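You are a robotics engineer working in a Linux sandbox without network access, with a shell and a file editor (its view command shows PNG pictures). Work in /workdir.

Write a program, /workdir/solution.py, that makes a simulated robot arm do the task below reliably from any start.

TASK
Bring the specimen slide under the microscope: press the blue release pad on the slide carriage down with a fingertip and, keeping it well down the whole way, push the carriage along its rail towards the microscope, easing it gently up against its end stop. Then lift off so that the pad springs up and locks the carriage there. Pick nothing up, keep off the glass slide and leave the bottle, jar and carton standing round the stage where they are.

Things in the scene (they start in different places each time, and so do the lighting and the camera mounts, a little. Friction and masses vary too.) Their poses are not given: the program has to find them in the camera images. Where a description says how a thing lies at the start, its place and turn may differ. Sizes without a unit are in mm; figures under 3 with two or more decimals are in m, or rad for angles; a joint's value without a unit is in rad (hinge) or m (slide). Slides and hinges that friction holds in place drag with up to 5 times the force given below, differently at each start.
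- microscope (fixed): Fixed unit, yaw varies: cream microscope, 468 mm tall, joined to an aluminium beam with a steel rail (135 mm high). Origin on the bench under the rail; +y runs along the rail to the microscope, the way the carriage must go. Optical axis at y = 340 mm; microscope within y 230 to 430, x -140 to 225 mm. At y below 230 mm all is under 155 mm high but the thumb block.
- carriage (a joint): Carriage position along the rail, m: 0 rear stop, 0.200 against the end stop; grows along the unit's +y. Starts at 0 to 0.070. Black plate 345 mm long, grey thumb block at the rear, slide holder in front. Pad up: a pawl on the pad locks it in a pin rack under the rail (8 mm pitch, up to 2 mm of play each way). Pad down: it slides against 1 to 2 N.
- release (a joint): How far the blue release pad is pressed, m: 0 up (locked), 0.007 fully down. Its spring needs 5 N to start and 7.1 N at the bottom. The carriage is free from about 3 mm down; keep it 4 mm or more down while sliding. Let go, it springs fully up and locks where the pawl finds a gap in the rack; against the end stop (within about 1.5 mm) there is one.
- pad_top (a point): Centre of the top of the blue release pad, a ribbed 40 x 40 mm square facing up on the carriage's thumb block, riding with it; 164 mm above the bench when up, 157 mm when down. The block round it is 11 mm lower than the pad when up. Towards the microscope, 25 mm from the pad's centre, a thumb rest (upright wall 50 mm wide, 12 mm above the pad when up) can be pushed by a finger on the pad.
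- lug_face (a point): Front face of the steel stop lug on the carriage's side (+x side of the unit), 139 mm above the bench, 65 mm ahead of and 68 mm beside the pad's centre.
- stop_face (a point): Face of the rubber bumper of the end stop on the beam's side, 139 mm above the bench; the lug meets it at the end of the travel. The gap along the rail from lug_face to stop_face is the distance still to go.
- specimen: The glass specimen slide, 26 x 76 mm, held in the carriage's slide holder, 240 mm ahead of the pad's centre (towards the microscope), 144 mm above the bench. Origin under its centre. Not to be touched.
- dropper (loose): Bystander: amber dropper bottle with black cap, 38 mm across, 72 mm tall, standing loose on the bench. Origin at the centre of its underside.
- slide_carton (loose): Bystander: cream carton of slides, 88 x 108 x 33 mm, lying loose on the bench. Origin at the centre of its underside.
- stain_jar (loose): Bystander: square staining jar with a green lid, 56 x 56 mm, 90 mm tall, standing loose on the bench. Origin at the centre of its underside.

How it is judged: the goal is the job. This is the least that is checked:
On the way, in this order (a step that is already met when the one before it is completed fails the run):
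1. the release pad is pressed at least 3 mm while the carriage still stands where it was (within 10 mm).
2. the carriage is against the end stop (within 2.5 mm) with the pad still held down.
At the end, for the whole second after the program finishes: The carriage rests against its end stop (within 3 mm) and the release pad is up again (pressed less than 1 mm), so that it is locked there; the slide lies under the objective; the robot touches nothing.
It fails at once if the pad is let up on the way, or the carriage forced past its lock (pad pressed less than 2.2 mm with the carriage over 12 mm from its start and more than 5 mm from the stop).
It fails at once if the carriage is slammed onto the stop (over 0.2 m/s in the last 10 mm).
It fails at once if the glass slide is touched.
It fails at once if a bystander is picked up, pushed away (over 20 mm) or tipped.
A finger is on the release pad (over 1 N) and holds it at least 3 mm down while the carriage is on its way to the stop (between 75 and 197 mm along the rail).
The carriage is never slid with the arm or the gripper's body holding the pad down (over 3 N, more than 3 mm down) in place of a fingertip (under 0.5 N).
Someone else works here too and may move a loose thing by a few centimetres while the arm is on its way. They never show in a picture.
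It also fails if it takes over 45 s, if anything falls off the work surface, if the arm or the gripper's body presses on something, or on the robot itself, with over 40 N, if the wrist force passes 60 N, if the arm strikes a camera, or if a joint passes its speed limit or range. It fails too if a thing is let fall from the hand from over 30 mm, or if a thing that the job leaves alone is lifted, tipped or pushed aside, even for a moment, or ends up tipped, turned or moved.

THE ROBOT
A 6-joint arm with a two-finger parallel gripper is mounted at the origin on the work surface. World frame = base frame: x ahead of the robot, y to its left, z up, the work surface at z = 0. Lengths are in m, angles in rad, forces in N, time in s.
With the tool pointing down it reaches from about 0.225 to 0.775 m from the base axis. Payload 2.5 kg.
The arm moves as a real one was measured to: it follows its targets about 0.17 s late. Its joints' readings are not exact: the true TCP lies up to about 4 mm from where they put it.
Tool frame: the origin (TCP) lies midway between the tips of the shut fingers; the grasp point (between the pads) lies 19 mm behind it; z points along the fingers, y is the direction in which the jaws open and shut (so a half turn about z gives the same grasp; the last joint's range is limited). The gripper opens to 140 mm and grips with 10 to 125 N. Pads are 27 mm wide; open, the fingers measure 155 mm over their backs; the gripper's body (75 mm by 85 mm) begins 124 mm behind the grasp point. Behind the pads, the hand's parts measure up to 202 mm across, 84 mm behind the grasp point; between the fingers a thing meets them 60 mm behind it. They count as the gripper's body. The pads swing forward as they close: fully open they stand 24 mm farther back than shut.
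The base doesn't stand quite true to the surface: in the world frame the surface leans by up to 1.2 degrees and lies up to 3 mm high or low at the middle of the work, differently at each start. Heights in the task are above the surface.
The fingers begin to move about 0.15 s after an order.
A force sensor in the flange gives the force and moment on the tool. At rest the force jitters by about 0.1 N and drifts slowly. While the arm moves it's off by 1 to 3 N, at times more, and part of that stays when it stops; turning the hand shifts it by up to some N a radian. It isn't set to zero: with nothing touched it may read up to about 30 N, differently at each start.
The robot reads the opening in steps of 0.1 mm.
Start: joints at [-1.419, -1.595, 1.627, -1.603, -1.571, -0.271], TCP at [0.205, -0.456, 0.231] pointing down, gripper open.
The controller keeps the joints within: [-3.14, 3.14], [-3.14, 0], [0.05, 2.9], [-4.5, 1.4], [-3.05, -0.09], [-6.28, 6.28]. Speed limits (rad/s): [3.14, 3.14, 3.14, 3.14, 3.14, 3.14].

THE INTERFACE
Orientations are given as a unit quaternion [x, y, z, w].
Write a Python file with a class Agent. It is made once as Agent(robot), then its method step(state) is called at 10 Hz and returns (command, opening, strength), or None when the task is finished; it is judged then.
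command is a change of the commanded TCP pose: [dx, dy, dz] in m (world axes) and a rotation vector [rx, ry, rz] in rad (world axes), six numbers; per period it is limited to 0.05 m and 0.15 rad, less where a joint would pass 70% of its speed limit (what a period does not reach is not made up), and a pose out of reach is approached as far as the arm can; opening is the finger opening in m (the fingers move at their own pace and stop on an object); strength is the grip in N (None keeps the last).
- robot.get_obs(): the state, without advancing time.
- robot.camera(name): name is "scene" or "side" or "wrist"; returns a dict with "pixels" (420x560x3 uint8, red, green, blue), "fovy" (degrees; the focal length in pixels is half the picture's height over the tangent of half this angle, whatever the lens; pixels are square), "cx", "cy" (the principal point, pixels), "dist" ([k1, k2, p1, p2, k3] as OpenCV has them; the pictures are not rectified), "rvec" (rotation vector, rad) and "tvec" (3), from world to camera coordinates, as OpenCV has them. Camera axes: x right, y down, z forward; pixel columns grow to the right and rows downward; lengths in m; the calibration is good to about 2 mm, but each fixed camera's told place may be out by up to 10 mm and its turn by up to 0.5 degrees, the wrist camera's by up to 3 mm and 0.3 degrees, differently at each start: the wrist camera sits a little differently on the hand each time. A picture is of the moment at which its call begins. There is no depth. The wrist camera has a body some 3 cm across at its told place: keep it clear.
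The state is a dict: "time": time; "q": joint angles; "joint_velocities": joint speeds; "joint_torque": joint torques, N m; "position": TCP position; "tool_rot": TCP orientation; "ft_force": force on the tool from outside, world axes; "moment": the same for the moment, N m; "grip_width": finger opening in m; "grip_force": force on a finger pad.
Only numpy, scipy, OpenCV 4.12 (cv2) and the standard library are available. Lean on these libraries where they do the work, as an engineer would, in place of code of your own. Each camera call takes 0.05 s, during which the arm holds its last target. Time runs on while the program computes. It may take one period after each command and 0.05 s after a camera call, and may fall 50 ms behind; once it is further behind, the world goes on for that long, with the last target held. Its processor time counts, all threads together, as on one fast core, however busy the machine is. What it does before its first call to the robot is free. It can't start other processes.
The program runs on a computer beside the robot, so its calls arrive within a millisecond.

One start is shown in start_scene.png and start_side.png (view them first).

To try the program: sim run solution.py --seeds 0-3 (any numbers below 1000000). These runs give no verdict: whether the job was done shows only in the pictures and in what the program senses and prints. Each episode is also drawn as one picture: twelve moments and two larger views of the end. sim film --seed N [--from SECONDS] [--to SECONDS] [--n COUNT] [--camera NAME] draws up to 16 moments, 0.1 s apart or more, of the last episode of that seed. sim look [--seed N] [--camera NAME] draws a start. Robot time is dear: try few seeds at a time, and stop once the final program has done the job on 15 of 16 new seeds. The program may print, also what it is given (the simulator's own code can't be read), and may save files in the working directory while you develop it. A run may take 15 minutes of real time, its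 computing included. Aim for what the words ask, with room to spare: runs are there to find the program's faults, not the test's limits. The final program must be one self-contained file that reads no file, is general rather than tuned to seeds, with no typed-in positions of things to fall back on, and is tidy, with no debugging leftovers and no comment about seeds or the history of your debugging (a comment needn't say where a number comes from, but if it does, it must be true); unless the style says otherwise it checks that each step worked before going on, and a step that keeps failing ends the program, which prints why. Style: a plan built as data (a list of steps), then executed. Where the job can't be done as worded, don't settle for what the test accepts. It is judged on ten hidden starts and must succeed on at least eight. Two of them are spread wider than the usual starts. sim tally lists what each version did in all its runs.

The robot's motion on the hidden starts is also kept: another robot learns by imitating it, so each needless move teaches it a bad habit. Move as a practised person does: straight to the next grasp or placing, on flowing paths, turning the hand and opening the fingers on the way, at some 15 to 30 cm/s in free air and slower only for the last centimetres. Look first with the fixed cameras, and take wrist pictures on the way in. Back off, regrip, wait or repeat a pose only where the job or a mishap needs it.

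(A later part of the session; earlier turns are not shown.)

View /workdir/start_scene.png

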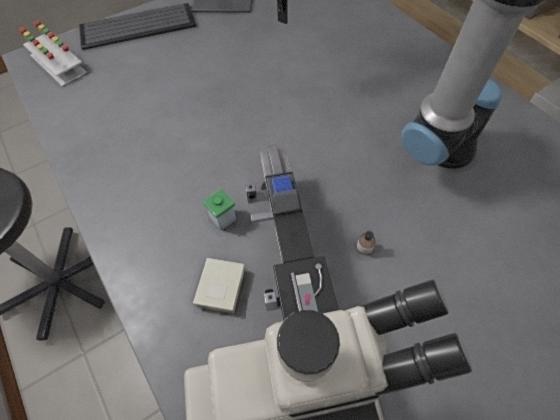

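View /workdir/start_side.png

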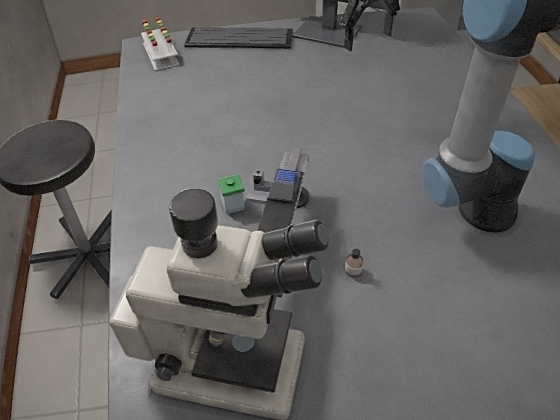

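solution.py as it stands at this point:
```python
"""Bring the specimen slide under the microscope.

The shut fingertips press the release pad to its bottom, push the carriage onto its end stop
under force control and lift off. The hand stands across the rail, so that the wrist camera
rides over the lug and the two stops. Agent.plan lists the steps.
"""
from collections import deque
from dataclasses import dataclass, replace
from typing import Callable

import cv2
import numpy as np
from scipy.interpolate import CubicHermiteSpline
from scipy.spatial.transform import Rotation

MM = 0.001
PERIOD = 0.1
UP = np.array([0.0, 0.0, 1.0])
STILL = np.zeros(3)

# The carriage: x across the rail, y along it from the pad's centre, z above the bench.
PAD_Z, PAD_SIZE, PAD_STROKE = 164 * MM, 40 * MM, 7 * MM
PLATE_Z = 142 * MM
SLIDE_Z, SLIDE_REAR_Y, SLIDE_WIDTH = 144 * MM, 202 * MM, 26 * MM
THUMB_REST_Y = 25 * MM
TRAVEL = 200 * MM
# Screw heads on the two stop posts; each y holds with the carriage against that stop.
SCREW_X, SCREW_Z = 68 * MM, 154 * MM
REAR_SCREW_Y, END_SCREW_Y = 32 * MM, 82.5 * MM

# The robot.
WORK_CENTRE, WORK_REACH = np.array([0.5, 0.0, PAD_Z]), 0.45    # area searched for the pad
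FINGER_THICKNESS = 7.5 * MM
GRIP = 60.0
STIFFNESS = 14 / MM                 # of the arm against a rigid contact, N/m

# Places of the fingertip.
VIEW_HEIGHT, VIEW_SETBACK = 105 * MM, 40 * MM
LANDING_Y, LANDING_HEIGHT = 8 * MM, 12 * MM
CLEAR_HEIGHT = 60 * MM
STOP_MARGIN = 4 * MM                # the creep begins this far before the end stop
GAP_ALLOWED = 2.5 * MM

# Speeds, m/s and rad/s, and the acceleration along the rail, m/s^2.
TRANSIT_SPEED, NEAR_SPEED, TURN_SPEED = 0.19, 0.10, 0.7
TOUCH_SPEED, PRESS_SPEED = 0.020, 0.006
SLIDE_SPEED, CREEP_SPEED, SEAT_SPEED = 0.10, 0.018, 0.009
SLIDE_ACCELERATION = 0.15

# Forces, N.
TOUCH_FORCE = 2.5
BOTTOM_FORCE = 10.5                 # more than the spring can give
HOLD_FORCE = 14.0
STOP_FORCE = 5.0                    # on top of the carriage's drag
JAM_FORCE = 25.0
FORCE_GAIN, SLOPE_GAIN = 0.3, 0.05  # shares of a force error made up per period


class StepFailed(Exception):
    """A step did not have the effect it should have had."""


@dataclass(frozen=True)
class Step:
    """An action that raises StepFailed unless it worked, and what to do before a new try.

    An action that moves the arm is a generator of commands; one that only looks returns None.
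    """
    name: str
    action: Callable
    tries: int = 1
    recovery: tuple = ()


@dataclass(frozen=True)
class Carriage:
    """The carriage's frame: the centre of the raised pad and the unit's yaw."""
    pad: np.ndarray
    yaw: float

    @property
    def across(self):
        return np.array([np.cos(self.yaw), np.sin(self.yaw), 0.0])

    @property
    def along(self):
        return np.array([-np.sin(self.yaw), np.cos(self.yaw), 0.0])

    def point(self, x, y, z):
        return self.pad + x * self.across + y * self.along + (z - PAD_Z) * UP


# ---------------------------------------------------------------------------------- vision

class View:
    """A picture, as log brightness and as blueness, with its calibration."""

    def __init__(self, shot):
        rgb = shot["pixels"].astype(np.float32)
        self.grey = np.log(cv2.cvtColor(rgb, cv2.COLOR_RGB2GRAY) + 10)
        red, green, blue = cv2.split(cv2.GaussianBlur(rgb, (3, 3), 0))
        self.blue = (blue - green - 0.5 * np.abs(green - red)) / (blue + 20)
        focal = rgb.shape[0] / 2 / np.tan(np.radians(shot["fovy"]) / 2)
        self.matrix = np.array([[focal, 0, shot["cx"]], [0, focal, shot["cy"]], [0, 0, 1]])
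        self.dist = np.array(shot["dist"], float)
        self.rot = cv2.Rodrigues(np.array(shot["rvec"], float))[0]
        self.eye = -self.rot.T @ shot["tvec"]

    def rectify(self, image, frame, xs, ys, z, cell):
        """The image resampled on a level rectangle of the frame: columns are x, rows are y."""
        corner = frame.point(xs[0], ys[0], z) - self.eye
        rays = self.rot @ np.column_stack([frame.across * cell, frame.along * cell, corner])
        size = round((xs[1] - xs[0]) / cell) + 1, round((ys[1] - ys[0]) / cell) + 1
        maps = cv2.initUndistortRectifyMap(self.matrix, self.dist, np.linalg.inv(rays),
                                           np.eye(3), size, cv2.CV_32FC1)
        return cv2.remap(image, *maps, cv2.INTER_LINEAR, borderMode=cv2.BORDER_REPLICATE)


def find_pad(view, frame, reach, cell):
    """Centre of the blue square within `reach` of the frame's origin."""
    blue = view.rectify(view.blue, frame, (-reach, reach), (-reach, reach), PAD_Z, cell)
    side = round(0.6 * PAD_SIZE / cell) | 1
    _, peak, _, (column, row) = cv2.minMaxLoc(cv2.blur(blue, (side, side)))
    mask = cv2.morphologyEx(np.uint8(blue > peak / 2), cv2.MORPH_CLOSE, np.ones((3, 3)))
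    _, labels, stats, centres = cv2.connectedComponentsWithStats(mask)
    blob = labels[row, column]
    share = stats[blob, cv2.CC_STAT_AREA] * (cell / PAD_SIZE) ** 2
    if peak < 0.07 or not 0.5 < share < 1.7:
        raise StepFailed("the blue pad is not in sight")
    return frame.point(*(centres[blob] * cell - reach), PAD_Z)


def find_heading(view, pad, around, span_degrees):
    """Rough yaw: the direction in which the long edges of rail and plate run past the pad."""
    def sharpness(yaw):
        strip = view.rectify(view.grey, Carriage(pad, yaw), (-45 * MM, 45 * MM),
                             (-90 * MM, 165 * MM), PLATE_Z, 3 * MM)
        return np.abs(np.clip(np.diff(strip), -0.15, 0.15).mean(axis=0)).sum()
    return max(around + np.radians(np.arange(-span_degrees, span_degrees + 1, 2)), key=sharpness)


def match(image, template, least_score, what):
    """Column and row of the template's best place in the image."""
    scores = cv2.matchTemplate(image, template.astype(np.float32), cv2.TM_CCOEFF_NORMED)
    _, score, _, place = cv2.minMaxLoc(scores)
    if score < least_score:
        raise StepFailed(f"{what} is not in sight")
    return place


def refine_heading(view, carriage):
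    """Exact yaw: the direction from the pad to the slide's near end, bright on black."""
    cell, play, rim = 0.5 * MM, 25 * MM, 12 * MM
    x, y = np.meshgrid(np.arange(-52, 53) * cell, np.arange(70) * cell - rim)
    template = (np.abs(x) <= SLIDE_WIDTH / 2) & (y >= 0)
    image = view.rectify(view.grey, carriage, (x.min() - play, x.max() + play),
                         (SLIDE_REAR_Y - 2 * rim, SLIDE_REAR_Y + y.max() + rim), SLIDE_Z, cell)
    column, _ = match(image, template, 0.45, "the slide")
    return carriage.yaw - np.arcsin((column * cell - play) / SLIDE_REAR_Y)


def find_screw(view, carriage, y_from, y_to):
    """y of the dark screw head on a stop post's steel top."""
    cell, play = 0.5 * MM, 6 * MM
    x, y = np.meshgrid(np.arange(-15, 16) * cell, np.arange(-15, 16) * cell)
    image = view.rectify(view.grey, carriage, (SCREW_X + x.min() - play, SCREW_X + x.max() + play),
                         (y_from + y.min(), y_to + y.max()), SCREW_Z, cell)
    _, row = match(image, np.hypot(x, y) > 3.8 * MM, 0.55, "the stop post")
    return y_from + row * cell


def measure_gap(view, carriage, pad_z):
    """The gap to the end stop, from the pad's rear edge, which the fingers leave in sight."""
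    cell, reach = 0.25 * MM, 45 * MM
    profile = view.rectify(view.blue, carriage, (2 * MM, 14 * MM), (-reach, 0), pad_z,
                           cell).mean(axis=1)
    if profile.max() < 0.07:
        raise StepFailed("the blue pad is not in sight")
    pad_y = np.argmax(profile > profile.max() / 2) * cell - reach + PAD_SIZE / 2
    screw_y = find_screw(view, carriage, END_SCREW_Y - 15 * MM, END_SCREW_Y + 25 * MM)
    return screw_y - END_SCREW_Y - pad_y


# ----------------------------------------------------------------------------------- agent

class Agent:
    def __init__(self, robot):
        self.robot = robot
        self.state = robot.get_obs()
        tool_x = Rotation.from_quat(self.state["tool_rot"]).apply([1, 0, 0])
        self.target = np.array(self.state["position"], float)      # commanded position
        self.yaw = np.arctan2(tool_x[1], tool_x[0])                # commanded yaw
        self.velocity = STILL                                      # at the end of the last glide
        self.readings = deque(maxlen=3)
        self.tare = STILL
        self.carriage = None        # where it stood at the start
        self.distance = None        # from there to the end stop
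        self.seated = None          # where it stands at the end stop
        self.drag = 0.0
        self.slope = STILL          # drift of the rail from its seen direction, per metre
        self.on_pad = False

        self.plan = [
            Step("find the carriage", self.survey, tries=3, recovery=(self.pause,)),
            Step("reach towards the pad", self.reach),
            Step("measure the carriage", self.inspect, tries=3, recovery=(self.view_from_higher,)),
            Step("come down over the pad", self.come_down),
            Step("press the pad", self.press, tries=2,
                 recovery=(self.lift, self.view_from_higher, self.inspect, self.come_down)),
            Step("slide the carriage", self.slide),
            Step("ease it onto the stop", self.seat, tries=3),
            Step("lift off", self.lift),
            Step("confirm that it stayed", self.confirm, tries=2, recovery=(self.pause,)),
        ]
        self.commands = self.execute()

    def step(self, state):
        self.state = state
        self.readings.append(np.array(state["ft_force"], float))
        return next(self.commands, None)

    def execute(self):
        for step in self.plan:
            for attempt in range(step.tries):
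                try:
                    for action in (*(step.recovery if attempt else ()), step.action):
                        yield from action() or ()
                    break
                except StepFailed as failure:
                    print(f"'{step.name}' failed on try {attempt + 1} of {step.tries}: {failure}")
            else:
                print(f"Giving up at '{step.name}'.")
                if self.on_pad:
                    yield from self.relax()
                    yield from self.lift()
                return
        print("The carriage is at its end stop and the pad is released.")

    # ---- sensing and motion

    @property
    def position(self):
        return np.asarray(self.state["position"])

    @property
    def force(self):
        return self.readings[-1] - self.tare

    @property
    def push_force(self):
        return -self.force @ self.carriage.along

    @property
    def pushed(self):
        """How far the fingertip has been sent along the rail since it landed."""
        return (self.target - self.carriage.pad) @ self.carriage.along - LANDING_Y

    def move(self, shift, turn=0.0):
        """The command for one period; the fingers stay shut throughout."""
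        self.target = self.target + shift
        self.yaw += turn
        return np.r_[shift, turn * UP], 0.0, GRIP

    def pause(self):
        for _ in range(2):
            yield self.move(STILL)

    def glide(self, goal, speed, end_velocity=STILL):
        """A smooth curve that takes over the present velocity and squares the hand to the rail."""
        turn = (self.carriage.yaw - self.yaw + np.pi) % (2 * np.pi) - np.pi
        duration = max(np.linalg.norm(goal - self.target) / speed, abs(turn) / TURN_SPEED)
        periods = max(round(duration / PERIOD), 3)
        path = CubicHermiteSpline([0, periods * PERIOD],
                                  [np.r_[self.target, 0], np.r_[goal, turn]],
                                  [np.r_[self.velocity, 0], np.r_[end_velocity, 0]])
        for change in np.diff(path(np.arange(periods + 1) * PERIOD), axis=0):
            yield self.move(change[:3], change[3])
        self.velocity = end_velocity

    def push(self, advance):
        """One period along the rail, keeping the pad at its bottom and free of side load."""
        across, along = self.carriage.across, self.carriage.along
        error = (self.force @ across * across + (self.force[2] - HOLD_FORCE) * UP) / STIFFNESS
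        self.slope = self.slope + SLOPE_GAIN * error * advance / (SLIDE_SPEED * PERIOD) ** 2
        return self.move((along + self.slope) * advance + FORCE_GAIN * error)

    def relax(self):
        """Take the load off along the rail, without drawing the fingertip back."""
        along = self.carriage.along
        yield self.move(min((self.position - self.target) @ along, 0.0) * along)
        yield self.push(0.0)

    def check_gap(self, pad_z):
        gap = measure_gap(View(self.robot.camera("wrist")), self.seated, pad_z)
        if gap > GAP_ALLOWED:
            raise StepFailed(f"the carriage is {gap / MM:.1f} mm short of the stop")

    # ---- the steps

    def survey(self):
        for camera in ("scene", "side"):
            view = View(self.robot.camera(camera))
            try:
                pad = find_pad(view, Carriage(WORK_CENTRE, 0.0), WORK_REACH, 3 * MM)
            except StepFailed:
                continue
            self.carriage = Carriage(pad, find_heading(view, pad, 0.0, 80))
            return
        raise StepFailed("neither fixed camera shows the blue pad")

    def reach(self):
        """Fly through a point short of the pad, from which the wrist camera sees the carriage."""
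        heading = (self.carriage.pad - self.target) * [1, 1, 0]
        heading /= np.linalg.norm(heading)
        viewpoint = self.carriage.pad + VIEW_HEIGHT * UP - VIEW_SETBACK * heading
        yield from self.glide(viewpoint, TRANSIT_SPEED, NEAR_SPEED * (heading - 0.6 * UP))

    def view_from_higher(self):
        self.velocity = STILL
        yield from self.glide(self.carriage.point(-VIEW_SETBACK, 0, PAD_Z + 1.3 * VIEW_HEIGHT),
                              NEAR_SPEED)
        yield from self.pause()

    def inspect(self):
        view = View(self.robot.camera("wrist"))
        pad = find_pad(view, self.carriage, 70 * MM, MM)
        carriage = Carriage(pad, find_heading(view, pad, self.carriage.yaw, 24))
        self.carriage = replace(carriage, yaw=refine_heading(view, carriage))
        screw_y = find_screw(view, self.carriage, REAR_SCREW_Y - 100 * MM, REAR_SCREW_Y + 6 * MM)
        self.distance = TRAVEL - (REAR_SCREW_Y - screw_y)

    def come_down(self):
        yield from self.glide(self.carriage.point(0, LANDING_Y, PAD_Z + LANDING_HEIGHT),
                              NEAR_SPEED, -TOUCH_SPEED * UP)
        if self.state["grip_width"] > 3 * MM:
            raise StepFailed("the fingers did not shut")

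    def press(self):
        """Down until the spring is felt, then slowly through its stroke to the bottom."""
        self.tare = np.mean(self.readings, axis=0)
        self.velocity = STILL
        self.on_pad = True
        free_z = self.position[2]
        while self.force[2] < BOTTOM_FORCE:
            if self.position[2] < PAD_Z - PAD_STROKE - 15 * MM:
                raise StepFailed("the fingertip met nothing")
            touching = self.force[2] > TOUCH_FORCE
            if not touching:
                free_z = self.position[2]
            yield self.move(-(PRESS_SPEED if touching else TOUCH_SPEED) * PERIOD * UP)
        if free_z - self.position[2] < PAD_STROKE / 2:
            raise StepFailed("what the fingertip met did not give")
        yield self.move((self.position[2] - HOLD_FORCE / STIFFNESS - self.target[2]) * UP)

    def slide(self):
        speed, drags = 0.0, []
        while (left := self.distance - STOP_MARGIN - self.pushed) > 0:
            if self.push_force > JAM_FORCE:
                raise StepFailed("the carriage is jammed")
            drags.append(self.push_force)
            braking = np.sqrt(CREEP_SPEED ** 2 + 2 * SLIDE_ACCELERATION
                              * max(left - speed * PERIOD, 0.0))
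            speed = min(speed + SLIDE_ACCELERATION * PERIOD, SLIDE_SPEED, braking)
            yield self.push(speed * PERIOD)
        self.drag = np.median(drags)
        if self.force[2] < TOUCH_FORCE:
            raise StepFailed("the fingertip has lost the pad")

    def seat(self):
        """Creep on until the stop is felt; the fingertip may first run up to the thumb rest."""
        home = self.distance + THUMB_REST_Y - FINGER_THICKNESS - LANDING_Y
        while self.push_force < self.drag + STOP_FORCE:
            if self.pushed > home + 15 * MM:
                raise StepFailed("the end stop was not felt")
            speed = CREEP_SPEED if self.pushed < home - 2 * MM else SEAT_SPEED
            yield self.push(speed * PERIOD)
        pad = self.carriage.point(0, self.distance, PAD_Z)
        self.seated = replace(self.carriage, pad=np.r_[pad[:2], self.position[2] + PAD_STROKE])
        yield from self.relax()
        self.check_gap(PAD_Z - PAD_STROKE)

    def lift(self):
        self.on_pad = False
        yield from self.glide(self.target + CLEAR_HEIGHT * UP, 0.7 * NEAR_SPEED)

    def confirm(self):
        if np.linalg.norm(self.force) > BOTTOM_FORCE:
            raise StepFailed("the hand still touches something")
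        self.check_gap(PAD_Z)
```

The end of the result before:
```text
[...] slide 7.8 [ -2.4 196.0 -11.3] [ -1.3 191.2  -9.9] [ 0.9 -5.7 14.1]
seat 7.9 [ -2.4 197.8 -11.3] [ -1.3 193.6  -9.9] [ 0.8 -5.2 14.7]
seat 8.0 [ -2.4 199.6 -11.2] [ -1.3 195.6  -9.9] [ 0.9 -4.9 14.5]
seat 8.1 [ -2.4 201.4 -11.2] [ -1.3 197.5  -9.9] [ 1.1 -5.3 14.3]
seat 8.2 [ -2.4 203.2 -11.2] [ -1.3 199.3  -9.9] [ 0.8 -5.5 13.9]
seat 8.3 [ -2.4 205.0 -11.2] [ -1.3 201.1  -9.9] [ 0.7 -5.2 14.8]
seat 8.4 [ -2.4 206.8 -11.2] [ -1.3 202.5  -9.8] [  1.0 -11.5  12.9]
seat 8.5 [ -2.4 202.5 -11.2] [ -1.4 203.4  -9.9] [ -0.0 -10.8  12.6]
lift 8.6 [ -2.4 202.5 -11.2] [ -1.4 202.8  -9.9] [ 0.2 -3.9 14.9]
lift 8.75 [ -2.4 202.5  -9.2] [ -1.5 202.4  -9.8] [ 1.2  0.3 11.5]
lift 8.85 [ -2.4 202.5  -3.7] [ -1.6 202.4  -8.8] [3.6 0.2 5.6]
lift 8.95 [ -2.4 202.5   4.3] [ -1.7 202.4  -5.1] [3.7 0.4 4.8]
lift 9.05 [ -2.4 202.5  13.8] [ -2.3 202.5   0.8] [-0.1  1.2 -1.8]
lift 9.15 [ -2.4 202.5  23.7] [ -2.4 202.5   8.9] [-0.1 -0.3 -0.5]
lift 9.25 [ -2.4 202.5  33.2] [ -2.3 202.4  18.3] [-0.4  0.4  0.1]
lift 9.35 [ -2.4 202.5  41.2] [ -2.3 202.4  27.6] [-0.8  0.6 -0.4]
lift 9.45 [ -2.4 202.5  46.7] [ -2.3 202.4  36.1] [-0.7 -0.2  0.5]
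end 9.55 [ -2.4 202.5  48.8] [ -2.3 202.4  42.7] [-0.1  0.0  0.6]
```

```bash
cd /workdir; python3 - <<'E'
s=open('solution.py').read()
s=s.replace('''        along = self.carriage.along
        yield self.move(min((self.position - self.target) @ along, 0.0) * along)
        yield self.push(0.0)
''','''        along = self.carriage.along
        for lead in (RUN_ON, 0.0):
            yield self.move(((self.position - self.target) @ along + lead) * along)
''')
s=s.replace('''GAP_ALLOWED =''','''RUN_ON = 1 * MM                     # the creeping arm goes this far after being told to halt
GAP_ALLOWED =''')
open('solution.py','w').write(s)
E
cat solution.py tail.py > dev.py; sim run dev.py --seeds 5-11 | grep -v drawn
cat dev.py - > fault.py <<'E'
_B=Agent
class Agent(_B):
    n=0;m=0;k=0
    def inspect(s):
        s.n+=1
        if s.n==1: raise StepFailed('injected')
        return super().inspect()
    def press(s):
        s.m+=1
        yield from super().press()
        if s.m==1: raise StepFailed('injected')
    def check_gap(s,z):
        s.k+=1
        if s.k==1: raise StepFailed('injected')
        super().check_gap(z)
E
sim run fault.py --seeds 4
```

```text
seed 5: ran (10.1 s)
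  peaks (forces smoothed over 0.04 s; joint_speed as a share of its limit): {'wrist_N': 21.44, 'joint_speed': 0.16}
  printed:
    The carriage is at its end stop and the pad is released.
    pad [ 0.591 -0.222] yaw -5.6 coarse err [ 1. -5.] -0.4 dist 133.5 drag 4.7 ['slide 0.75', 'stop  0.92', 'stop  0.93', 'gap -1.3', 'stop  0.94', 'gap -0.5']
    Fx -4.9 2.6 Fy -13.3 Fz 8.4 19.7 z0 -10.4 z1 -8.3 x1 -0.4 end y-dist 10.3 {'reach': 22, 'come_down': 10, 'press': 18, 'slide': 20, 'seat': 7, 'lift': 9, 'end': 1}
seed 6: ran (11.2 s)
  peaks (forces smoothed over 0.04 s; joint_speed as a share of its limit): {'wrist_N': 19.22, 'joint_speed': 0.17}
  printed:
    The carriage is at its end stop and the pad is released.
    pad [ 0.638 -0.087] yaw 24.6 coarse err [ 9. -1.] -0.6 dist 189.0 drag 5.5 ['slide 0.85', 'stop  0.93', 'stop  0.91', 'gap -0.0', 'stop  0.91', 'gap 0.7']
    Fx -5.6 3.2 Fy -12.3 Fz 8.3 19.1 z0 -5.6 z1 -4.2 x1 -0.4 end y-dist 11.4 {'reach': 28, 'come_down': 10, 'press': 17, 'slide': 25, 'seat': 8, 'lift': 9, 'end': 1}
seed 7: ran (11.1 s)
  peaks (forces smoothed over 0.04 s; joint_speed as a share of its limit): {'wrist_N': 23.55, 'joint_speed': 0.18}
  printed:
    The carriage is at its end stop and the pad is released.
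    pad [ 0.537 -0.065] yaw -9.2 coarse err [-5. -2.] -0.8 dist 197.5 drag 5.7 ['slide 0.89', 'stop  0.91', 'stop  0.91', 'gap -0.5', 'stop  0.90', 'gap 0.2']
    Fx -6.0 4.8 Fy -17.2 Fz 11.3 19.5 z0 -5.7 z1 -2.1 x1 1.2 end y-dist 11.4 {'reach': 25, 'come_down': 11, 'press': 17, 'slide': 26, 'seat': 8, 'lift': 9, 'end': 1}
seed 8: ran (10.3 s)
  peaks (forces smoothed over 0.04 s; joint_speed as a share of its limit): {'wrist_N': 17.13, 'joint_speed': 0.17}
  printed:
    The carriage is at its end stop and the pad is released.
    pad [ 0.535 -0.196] yaw -6.0 coarse err [ 9. -9.] 0.0 dist 192.5 drag 4.9 ['slide 0.86', 'stop  0.93', 'stop  0.94', 'gap -0.8', 'stop  0.91', 'gap 0.2']
    Fx -5.3 1.7 Fy -10.7 Fz 10.5 17.6 z0 -6.7 z1 -7.2 x1 -0.7 end y-dist 11.1 {'reach': 20, 'come_down': 10, 'press': 16, 'slide': 26, 'seat': 7, 'lift': 9, 'end': 1}
seed 9: ran (11.0 s)
  peaks (forces smoothed over 0.04 s; joint_speed as a share of its limit): {'wrist_N': 17.24, 'joint_speed': 0.18}
  printed:
    The carriage is at its end stop and the pad is released.
    pad [ 0.608 -0.048] yaw 32.9 coarse err [-3.  7.] -0.9 dist 149.5 drag 2.1 ['slide 0.80', 'stop  0.90', 'stop  0.91', 'gap -0.5', 'stop  0.91', 'gap -0.0']
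    Fx -3.7 1.2 Fy -9.4 Fz 9.2 17.6 z0 -8.1 z1 -8.2 x1 -0.9 end y-dist 11.4 {'reach': 28, 'come_down': 10, 'press': 19, 'slide': 21, 'seat': 8, 'lift': 9, 'end': 1}
seed 10: ran (10.1 s)
  peaks (forces smoothed over 0.04 s; joint_speed as a share of its limit): {'wrist_N': 21.76, 'joint_speed': 0.18}
  printed:
    The carriage is at its end stop and the pad is released.
    pad [ 0.476 -0.115] yaw -13.1 coarse err [ 1. -2.] -0.9 dist 156.0 drag 4.7 ['slide 0.88', 'stop  0.92', 'stop  0.92', 'gap -2.0', 'stop  0.93', 'gap -1.3']
    Fx -8.0 3.8 Fy -14.0 Fz 11.3 21.0 z0 -5.2 z1 -4.5 x1 0.2 end y-dist 12.2 {'reach': 21, 'come_down': 10, 'press': 16, 'slide': 22, 'seat': 8, 'lift': 9, 'end': 1}
seed 11: ran (10.3 s)
  peaks (forces smoothed over 0.04 s; joint_speed as a share of its limit): {'wrist_N': 21.16, 'joint_speed': 0.18}
  printed:
    The carriage is at its end stop and the pad is released.
    pad [ 0.481 -0.178] yaw -16.6 coarse err [-1. -8.] 0.6 dist 189.5 drag 3.4 ['slide 0.89', 'stop  0.90', 'stop  0.94', 'gap -1.0', 'stop  0.94', 'gap -0.3']
    Fx -7.1 2.7 Fy -13.7 Fz 10.1 20.7 z0 -9.1 z1 -9.8 x1 -0.4 end y-dist 9.8 {'reach': 18, 'come_down': 11, 'press': 18, 'slide': 25, 'seat': 7, 'lift': 9, 'end': 1}
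7 run
seed 4: ran (16.05 s)
  peaks (forces smoothed over 0.04 s; joint_speed as a share of its limit): {'wrist_N': 22.97, 'joint_speed': 0.19}
  printed:
    'measure the carriage' failed on try 1 of 3: injected
    'press the pad' failed on try 1 of 2: injected
    'ease it onto the stop' failed on try 1 of 3: injected
    The carriage is at its end stop and the pad is released.
    pad [ 0.475 -0.11 ] yaw -15.4 coarse err [ -7. -10.] -0.6 dist 158.0 drag 3.9 ['slide 0.88', 'stop  0.91', 'slide 0.89', 'stop  0.93', 'stop  0.92', 'gap -1.5', 'stop  0.94', 'gap -1.0']
    Fx -8.2 1.6 Fy -14.0 Fz 10.4 22.9 z0 -3.1 z1 -4.0 x1 -0.6 end y-dist 10.9 {'reach': 20, 'view_from_higher': 18, 'come_down': 26, 'press': 30, 'lift': 18, 'slide': 22, 'seat': 11, 'end': 1}
seed 4 drawn, picture: /workdir/pics/film_31_4.png
1 run
```

```bash
cd /workdir; cat > t2.py <<'E'
from solution import *
import pickle,glob
T=[]
for f in sorted(glob.glob('data/run_*')):
    rows,pics,pad,yaw,dist=pickle.load(open(f,'rb'));c=Carriage(pad,yaw);c=replace(c,pad=c.point(0,dist,PAD_Z));zb=[r for r in rows if r[0]=='seat'][-1][3][2];c=replace(c,pad=c.pad+UP*(zb+7)*MM)
    o=[];g=[]
    for n,s in pics[-2:]:
        v=View(s);o.append(v.rectify(s['pixels'][...,::-1].copy(),c,(.05,.085),(.04,.1),.144,.0002).transpose(1,0,2))
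        sy=find_screw(v,c,.07,.1);p=v.rectify(v.grey,c,(.064,.072),(.055,.072),.144,.0001).mean(1);g.append(round((sy-.055-np.argmin(np.gradient(cv2.GaussianBlur(p[:,None],(1,11),0)[:,0]))*.0001)*1e3,1))
    print(f,g,[r[4][1].round(1) for r in rows if r[0] in('seat','lift')][-12:-4]);T.append(np.vstack(o))
cv2.imwrite('m.png',np.vstack([np.hstack(T[:6]),np.hstack(T[6:12])]))
E
python3 t2.py | sed 's/np.float64//g'
```

View /workdir/m.png

```text
data/run_419_227.pkl [(18.1), (17.3)] [(-4.0), (-11.7), (-11.7), (-5.9), (-1.8), (-1.1), (-1.2), (0.2)]
data/run_475_110.pkl [(17.8), (17.3)] [(-7.5), (-12.2), (-12.1), (-9.4), (-5.4), (-4.4), (-3.3), (-0.6)]
data/run_475_114.pkl [(17.7), (17.4)] [(-4.6), (-14.0), (-13.6), (-9.0), (-5.9), (-4.8), (-2.1), (0.1)]
data/run_480_178.pkl [(17.9), (17.9)] [(-3.2), (-11.7), (-13.7), (-10.2), (-6.6), (-4.9), (-3.7), (-0.3)]
data/run_510_102.pkl [(17.9), (17.6)] [(-5.2), (-11.5), (-10.8), (-3.9), (0.3), (0.2), (0.4), (1.2)]
data/run_522_169.pkl [(17.9), (17.9)] [(-2.1), (-8.0), (-10.6), (-5.3), (-2.3), (-2.5), (-1.8), (0.5)]
data/run_535_196.pkl [(17.3), (18.5)] [(-4.6), (-10.7), (-10.3), (-6.5), (-4.5), (-3.9), (-2.4), (1.4)]
data/run_536_64.pkl [(18.0), (18.2)] [(-5.9), (-15.3), (-17.2), (-12.8), (-8.6), (-4.9), (-4.2), (0.3)]
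data/run_586_102.pkl [(17.5), (17.9)] [(-5.1), (-11.8), (-11.0), (-4.1), (-0.4), (0.2), (0.5), (-0.1)]
data/run_591_221.pkl [(17.6), (17.2)] [(-4.5), (-10.2), (-13.3), (-8.8), (-5.3), (-4.7), (-3.9), (1.2)]
data/run_607_47.pkl [(17.4), (17.7)] [(-4.7), (-9.4), (-8.9), (-3.6), (-1.6), (-2.2), (-3.6), (1.0)]
data/run_638_86.pkl [(17.6), (18.0)] [(-4.8), (-12.3), (-11.3), (-7.4), (-4.3), (-4.6), (-5.6), (-0.9)]
```

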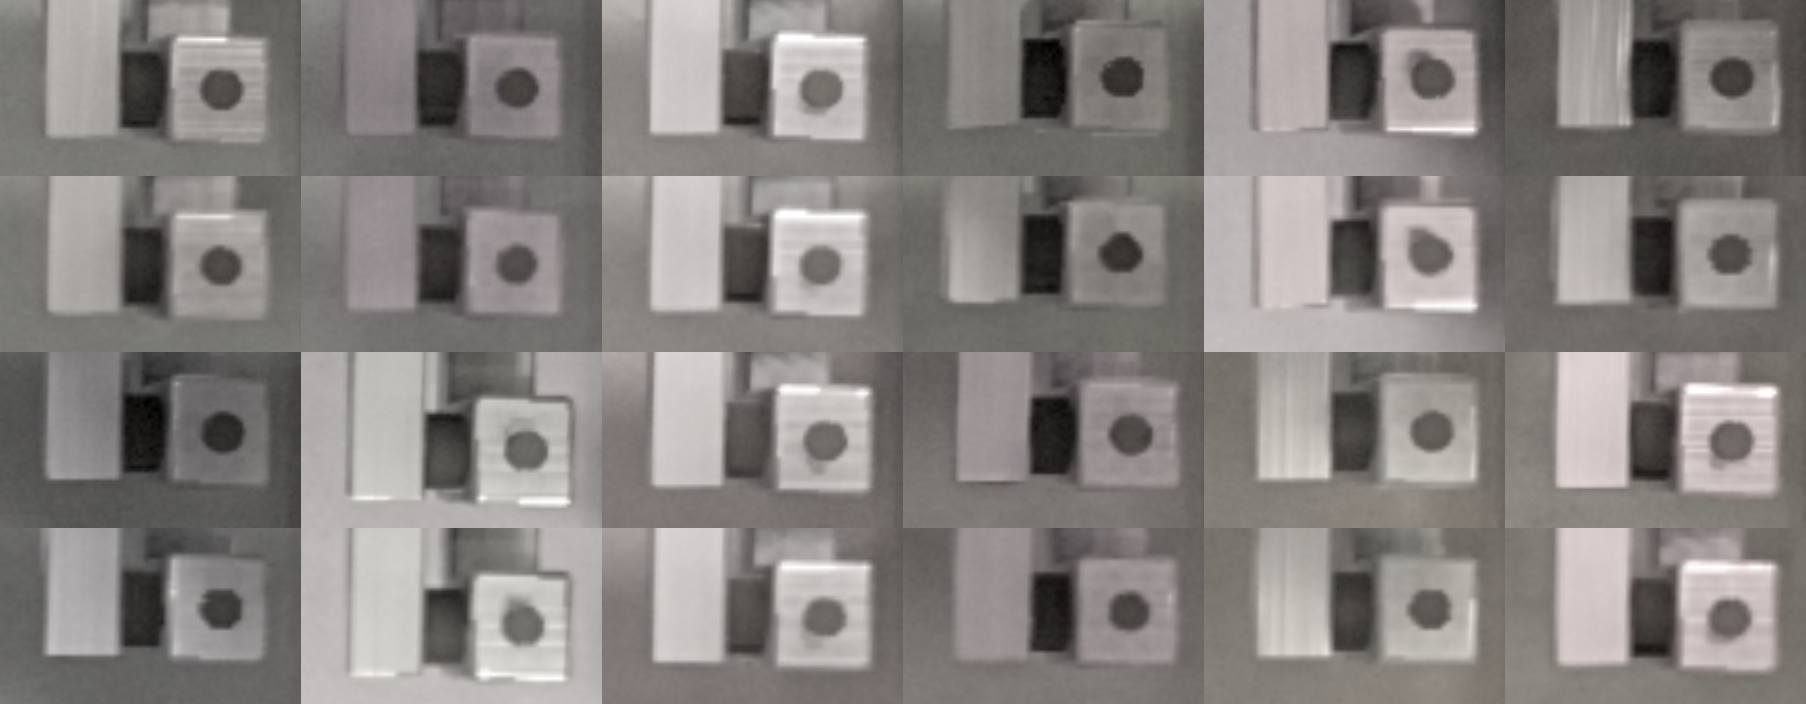

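```bash
cd /workdir; python3 - <<'E'
s=open('solution.py').read()
s=s.replace('''    def check_gap(self''','''    def check_following(self):
        allowed = FOLLOW_ERROR + np.linalg.norm(self.velocity) * FOLLOW_DELAY
        if np.linalg.norm(self.position - self.target) > allowed:
            raise StepFailed("the arm did not follow its path")

    def check_gap(self''')
s=s.replace('''(heading - 0.6 * UP))
''','''(heading - 0.6 * UP))
        self.check_following()
''')
s=s.replace('''        if self.state["grip_width"]''','''        self.check_following()
        if self.state["grip_width"]''')
s=s.replace('''GRIP = 60.0
''','''GRIP = 60.0
FOLLOW_DELAY, FOLLOW_ERROR = 0.17, 15 * MM
''')
s=s.replace("the creeping arm goes this far after being told to halt","roughly how far the creeping arm overruns a halt")
open('solution.py','w').write(s)
import pickle,glob
for f in sorted(glob.glob('data/run_*')):
    rows=pickle.load(open(f,'rb'))[0];zb=[r for r in rows if r[0]=='seat'][-1][3][2]
    print([(round(float(r[3][2]-zb),1),round(float(r[4][2]),1),round(float(r[4][1]),1)) for r in rows if r[0]=='lift'][-7:-4], 'min Fz', min(r[4][2] for r in rows if r[0] in('slide','seat')).round(1))
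E
sim run solution.py --seeds 100-107 | grep -v drawn
```

```text
[(1.2, 6.3, -1.1), (4.9, 3.5, -1.2), (10.8, -0.2, 0.2)] min Fz 12.0
[(1.2, 6.5, -4.4), (4.9, 4.5, -3.3), (10.8, -0.6, -0.6)] min Fz 10.4
[(1.1, 5.7, -4.8), (4.8, 4.4, -2.1), (10.7, -0.6, 0.1)] min Fz 11.3
[(1.0, 5.0, -4.9), (4.7, 3.2, -3.7), (10.5, -1.8, -0.3)] min Fz 10.1
[(1.0, 5.6, 0.2), (4.8, 4.8, 0.4), (10.7, -1.8, 1.2)] min Fz 9.1
[(1.1, 5.6, -2.5), (4.8, 4.1, -1.8), (10.6, -1.1, 0.5)] min Fz 11.1
[(1.1, 5.7, -3.9), (4.9, 4.4, -2.4), (10.7, -0.5, 1.4)] min Fz 10.5
[(1.0, 5.4, -4.9), (4.7, 4.2, -4.2), (10.6, -1.7, 0.3)] min Fz 11.3
[(1.1, 7.1, 0.2), (4.8, 4.9, 0.5), (10.6, -0.3, -0.1)] min Fz 11.0
[(0.9, 4.4, -4.7), (4.5, 3.8, -3.9), (10.3, -1.7, 1.2)] min Fz 8.4
[(1.0, 5.5, -2.2), (4.8, 3.6, -3.6), (10.6, -0.4, 1.0)] min Fz 9.2
[(1.0, 6.0, -4.6), (4.7, 4.7, -5.6), (10.5, -1.6, -0.9)] min Fz 8.3
seed 100: ran (10.9 s)
  peaks (forces smoothed over 0.04 s; joint_speed as a share of its limit): {'wrist_N': 18.74, 'joint_speed': 0.17}
  printed:
    The carriage is at its end stop and the pad is released.
seed 101: ran (11.0 s)
  peaks (forces smoothed over 0.04 s; joint_speed as a share of its limit): {'wrist_N': 17.24, 'joint_speed': 0.18}
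  printed:
    The carriage is at its end stop and the pad is released.
seed 102: ran (10.4 s)
  peaks (forces smoothed over 0.04 s; joint_speed as a share of its limit): {'wrist_N': 20.36, 'joint_speed': 0.17}
  printed:
    The carriage is at its end stop and the pad is released.
seed 103: ran (10.5 s)
  peaks (forces smoothed over 0.04 s; joint_speed as a share of its limit): {'wrist_N': 27.41, 'joint_speed': 0.18}
  printed:
    The carriage is at its end stop and the pad is released.
seed 104: ran (10.5 s)
  peaks (forces smoothed over 0.04 s; joint_speed as a share of its limit): {'wrist_N': 20.61, 'joint_speed': 0.17}
  printed:
    The carriage is at its end stop and the pad is released.
seed 105: ran (10.2 s)
  peaks (forces smoothed over 0.04 s; joint_speed as a share of its limit): {'wrist_N': 21.07, 'joint_speed': 0.18}
  printed:
    The carriage is at its end stop and the pad is released.
seed 106: ran (10.3 s)
  peaks (forces smoothed over 0.04 s; joint_speed as a share of its limit): {'wrist_N': 22.2, 'joint_speed': 0.18}
  printed:
    The carriage is at its end stop and the pad is released.
seed 107: ran (10.8 s)
  peaks (forces smoothed over 0.04 s; joint_speed as a share of its limit): {'wrist_N': 18.22, 'joint_speed': 0.19}
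  printed:
    The carriage is at its end stop and the pad is released.
8 run
```

```bash
cd /workdir; sim run solution.py --seeds 108-115 | grep -v drawn; python3 - <<'E'
import cv2,glob,numpy as np
F=[sorted(glob.glob(f'pics/film_*_{s}.png'))[-1] for s in range(100,116) if glob.glob(f'pics/film_*_{s}.png')];print(len(F),F[3])
I=[cv2.imread(f)[675:1125,:600][30:330] for f in F]
while len(I)%4:I.append(I[0]*0)
cv2.imwrite('m.png',np.vstack([np.hstack(I[i:i+4]) for i in range(0,len(I),4)]));cv2.imwrite('m2.png',cv2.imread(F[3]))
E
sim tally
```

View /workdir/m.png

View /workdir/m2.png

```text
seed 108: ran (10.6 s)
  peaks (forces smoothed over 0.04 s; joint_speed as a share of its limit): {'wrist_N': 22.09, 'joint_speed': 0.2}
  printed:
    The carriage is at its end stop and the pad is released.
seed 109: ran (10.0 s)
  peaks (forces smoothed over 0.04 s; joint_speed as a share of its limit): {'wrist_N': 19.11, 'joint_speed': 0.18}
  printed:
    The carriage is at its end stop and the pad is released.
seed 110: ran (10.7 s)
  peaks (forces smoothed over 0.04 s; joint_speed as a share of its limit): {'wrist_N': 19.06, 'joint_speed': 0.18}
  printed:
    The carriage is at its end stop and the pad is released.
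seed 111: ran (10.4 s)
  peaks (forces smoothed over 0.04 s; joint_speed as a share of its limit): {'wrist_N': 17.43, 'joint_speed': 0.17}
  printed:
    The carriage is at its end stop and the pad is released.
seed 112: ran (10.9 s)
  peaks (forces smoothed over 0.04 s; joint_speed as a share of its limit): {'wrist_N': 22.39, 'joint_speed': 0.19}
  printed:
    The carriage is at its end stop and the pad is released.
seed 113: ran (10.6 s)
  peaks (forces smoothed over 0.04 s; joint_speed as a share of its limit): {'wrist_N': 17.9, 'joint_speed': 0.16}
  printed:
    The carriage is at its end stop and the pad is released.
seed 114: ran (10.5 s)
  peaks (forces smoothed over 0.04 s; joint_speed as a share of its limit): {'wrist_N': 17.84, 'joint_speed': 0.18}
  printed:
    The carriage is at its end stop and the pad is released.
seed 115: ran (11.2 s)
  peaks (forces smoothed over 0.04 s; joint_speed as a share of its limit): {'wrist_N': 18.51, 'joint_speed': 0.18}
  printed:
    The carriage is at its end stop and the pad is released.
8 run
16 pics/film_39_103.png
version 1, probe.py: 12 runs, on seeds 0-11; peak wrist force 0 N, highest fall 0 mm, largest shift of a thing to be left alone 0 mm
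version 2, probe2.py: 6 runs, on seeds 0-5; peak wrist force 2 N, highest fall 0 mm, largest shift of a thing to be left alone 0 mm
version 3, probe3.py: 1 runs, on seeds 3; peak wrist force 48 N, highest fall 0 mm, largest shift of a thing to be left alone 0 mm
version 4, dev.py: 4 runs, on seeds 0-3; peak wrist force 19 N, highest fall 0 mm, largest shift of a thing to be left alone 0 mm
version 5, dev.py: 7 runs, on seeds 5-11; peak wrist force 24 N, highest fall 0 mm, largest shift of a thing to be left alone 0 mm
version 6, fault.py: 1 runs, on seeds 4; peak wrist force 23 N, highest fall 0 mm, largest shift of a thing to be left alone 0 mm
version 7, solution.py as it stands: 16 runs, on seeds 100-115; peak wrist force 27 N, highest fall 0 mm, largest shift of a thing to be left alone 0 mm
```

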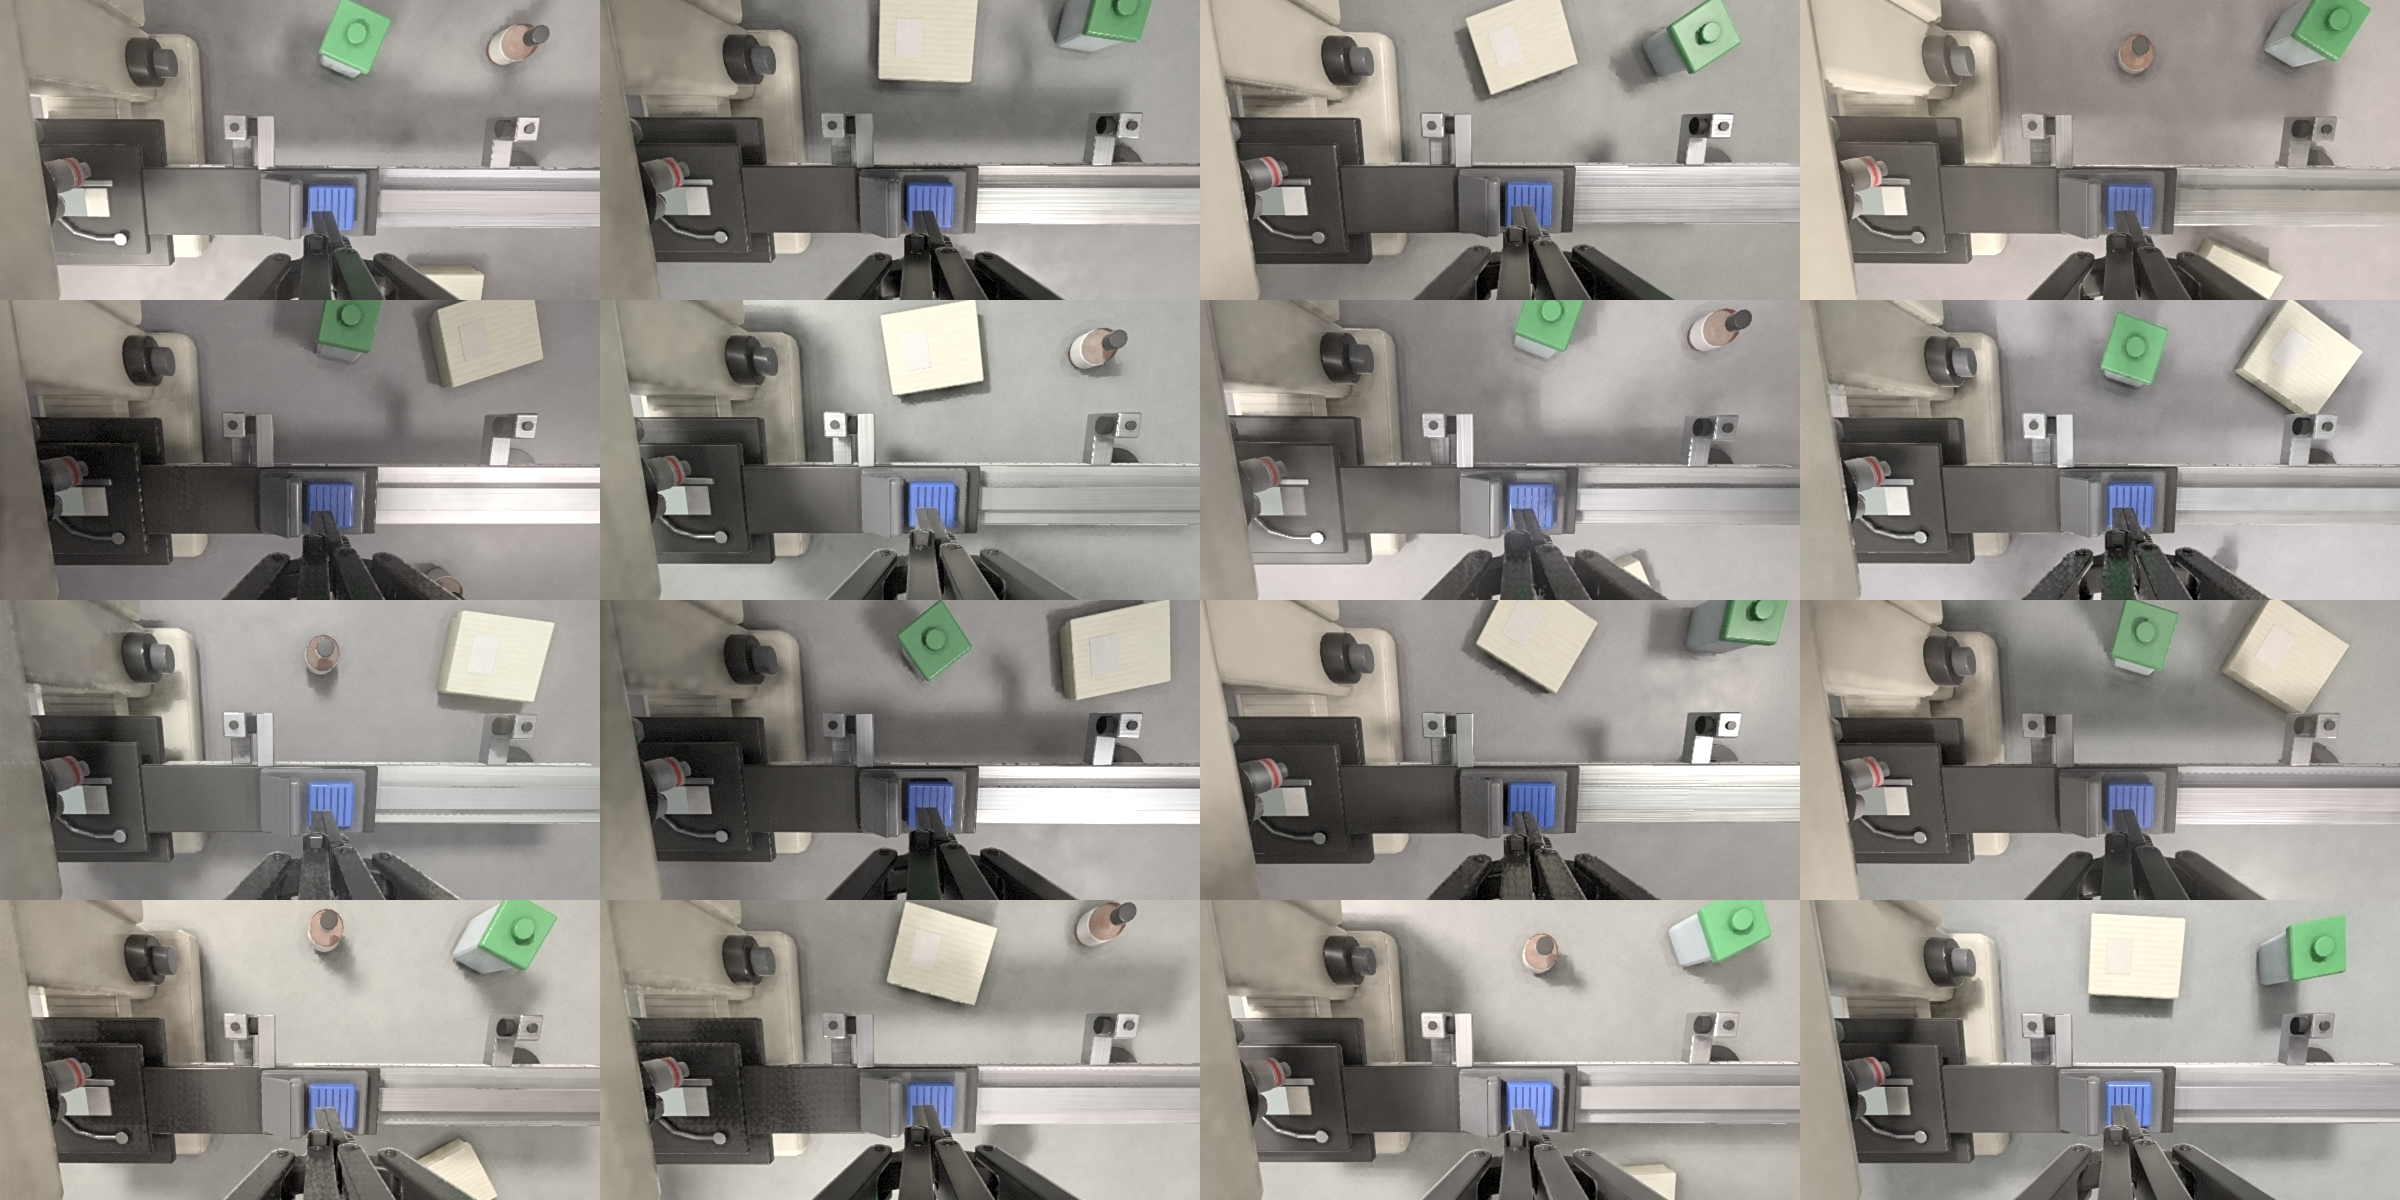

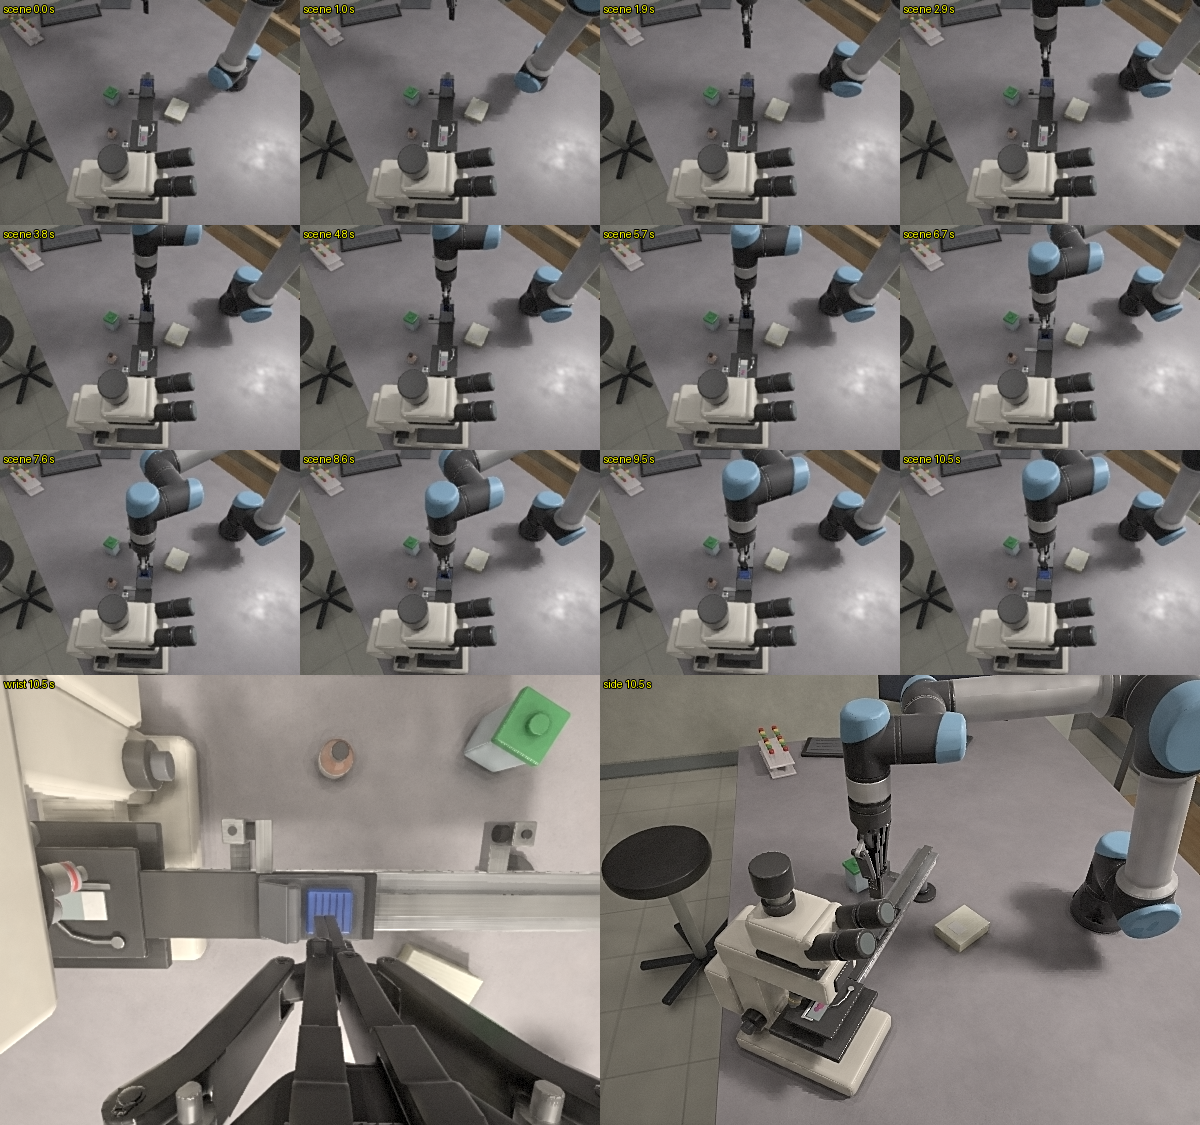

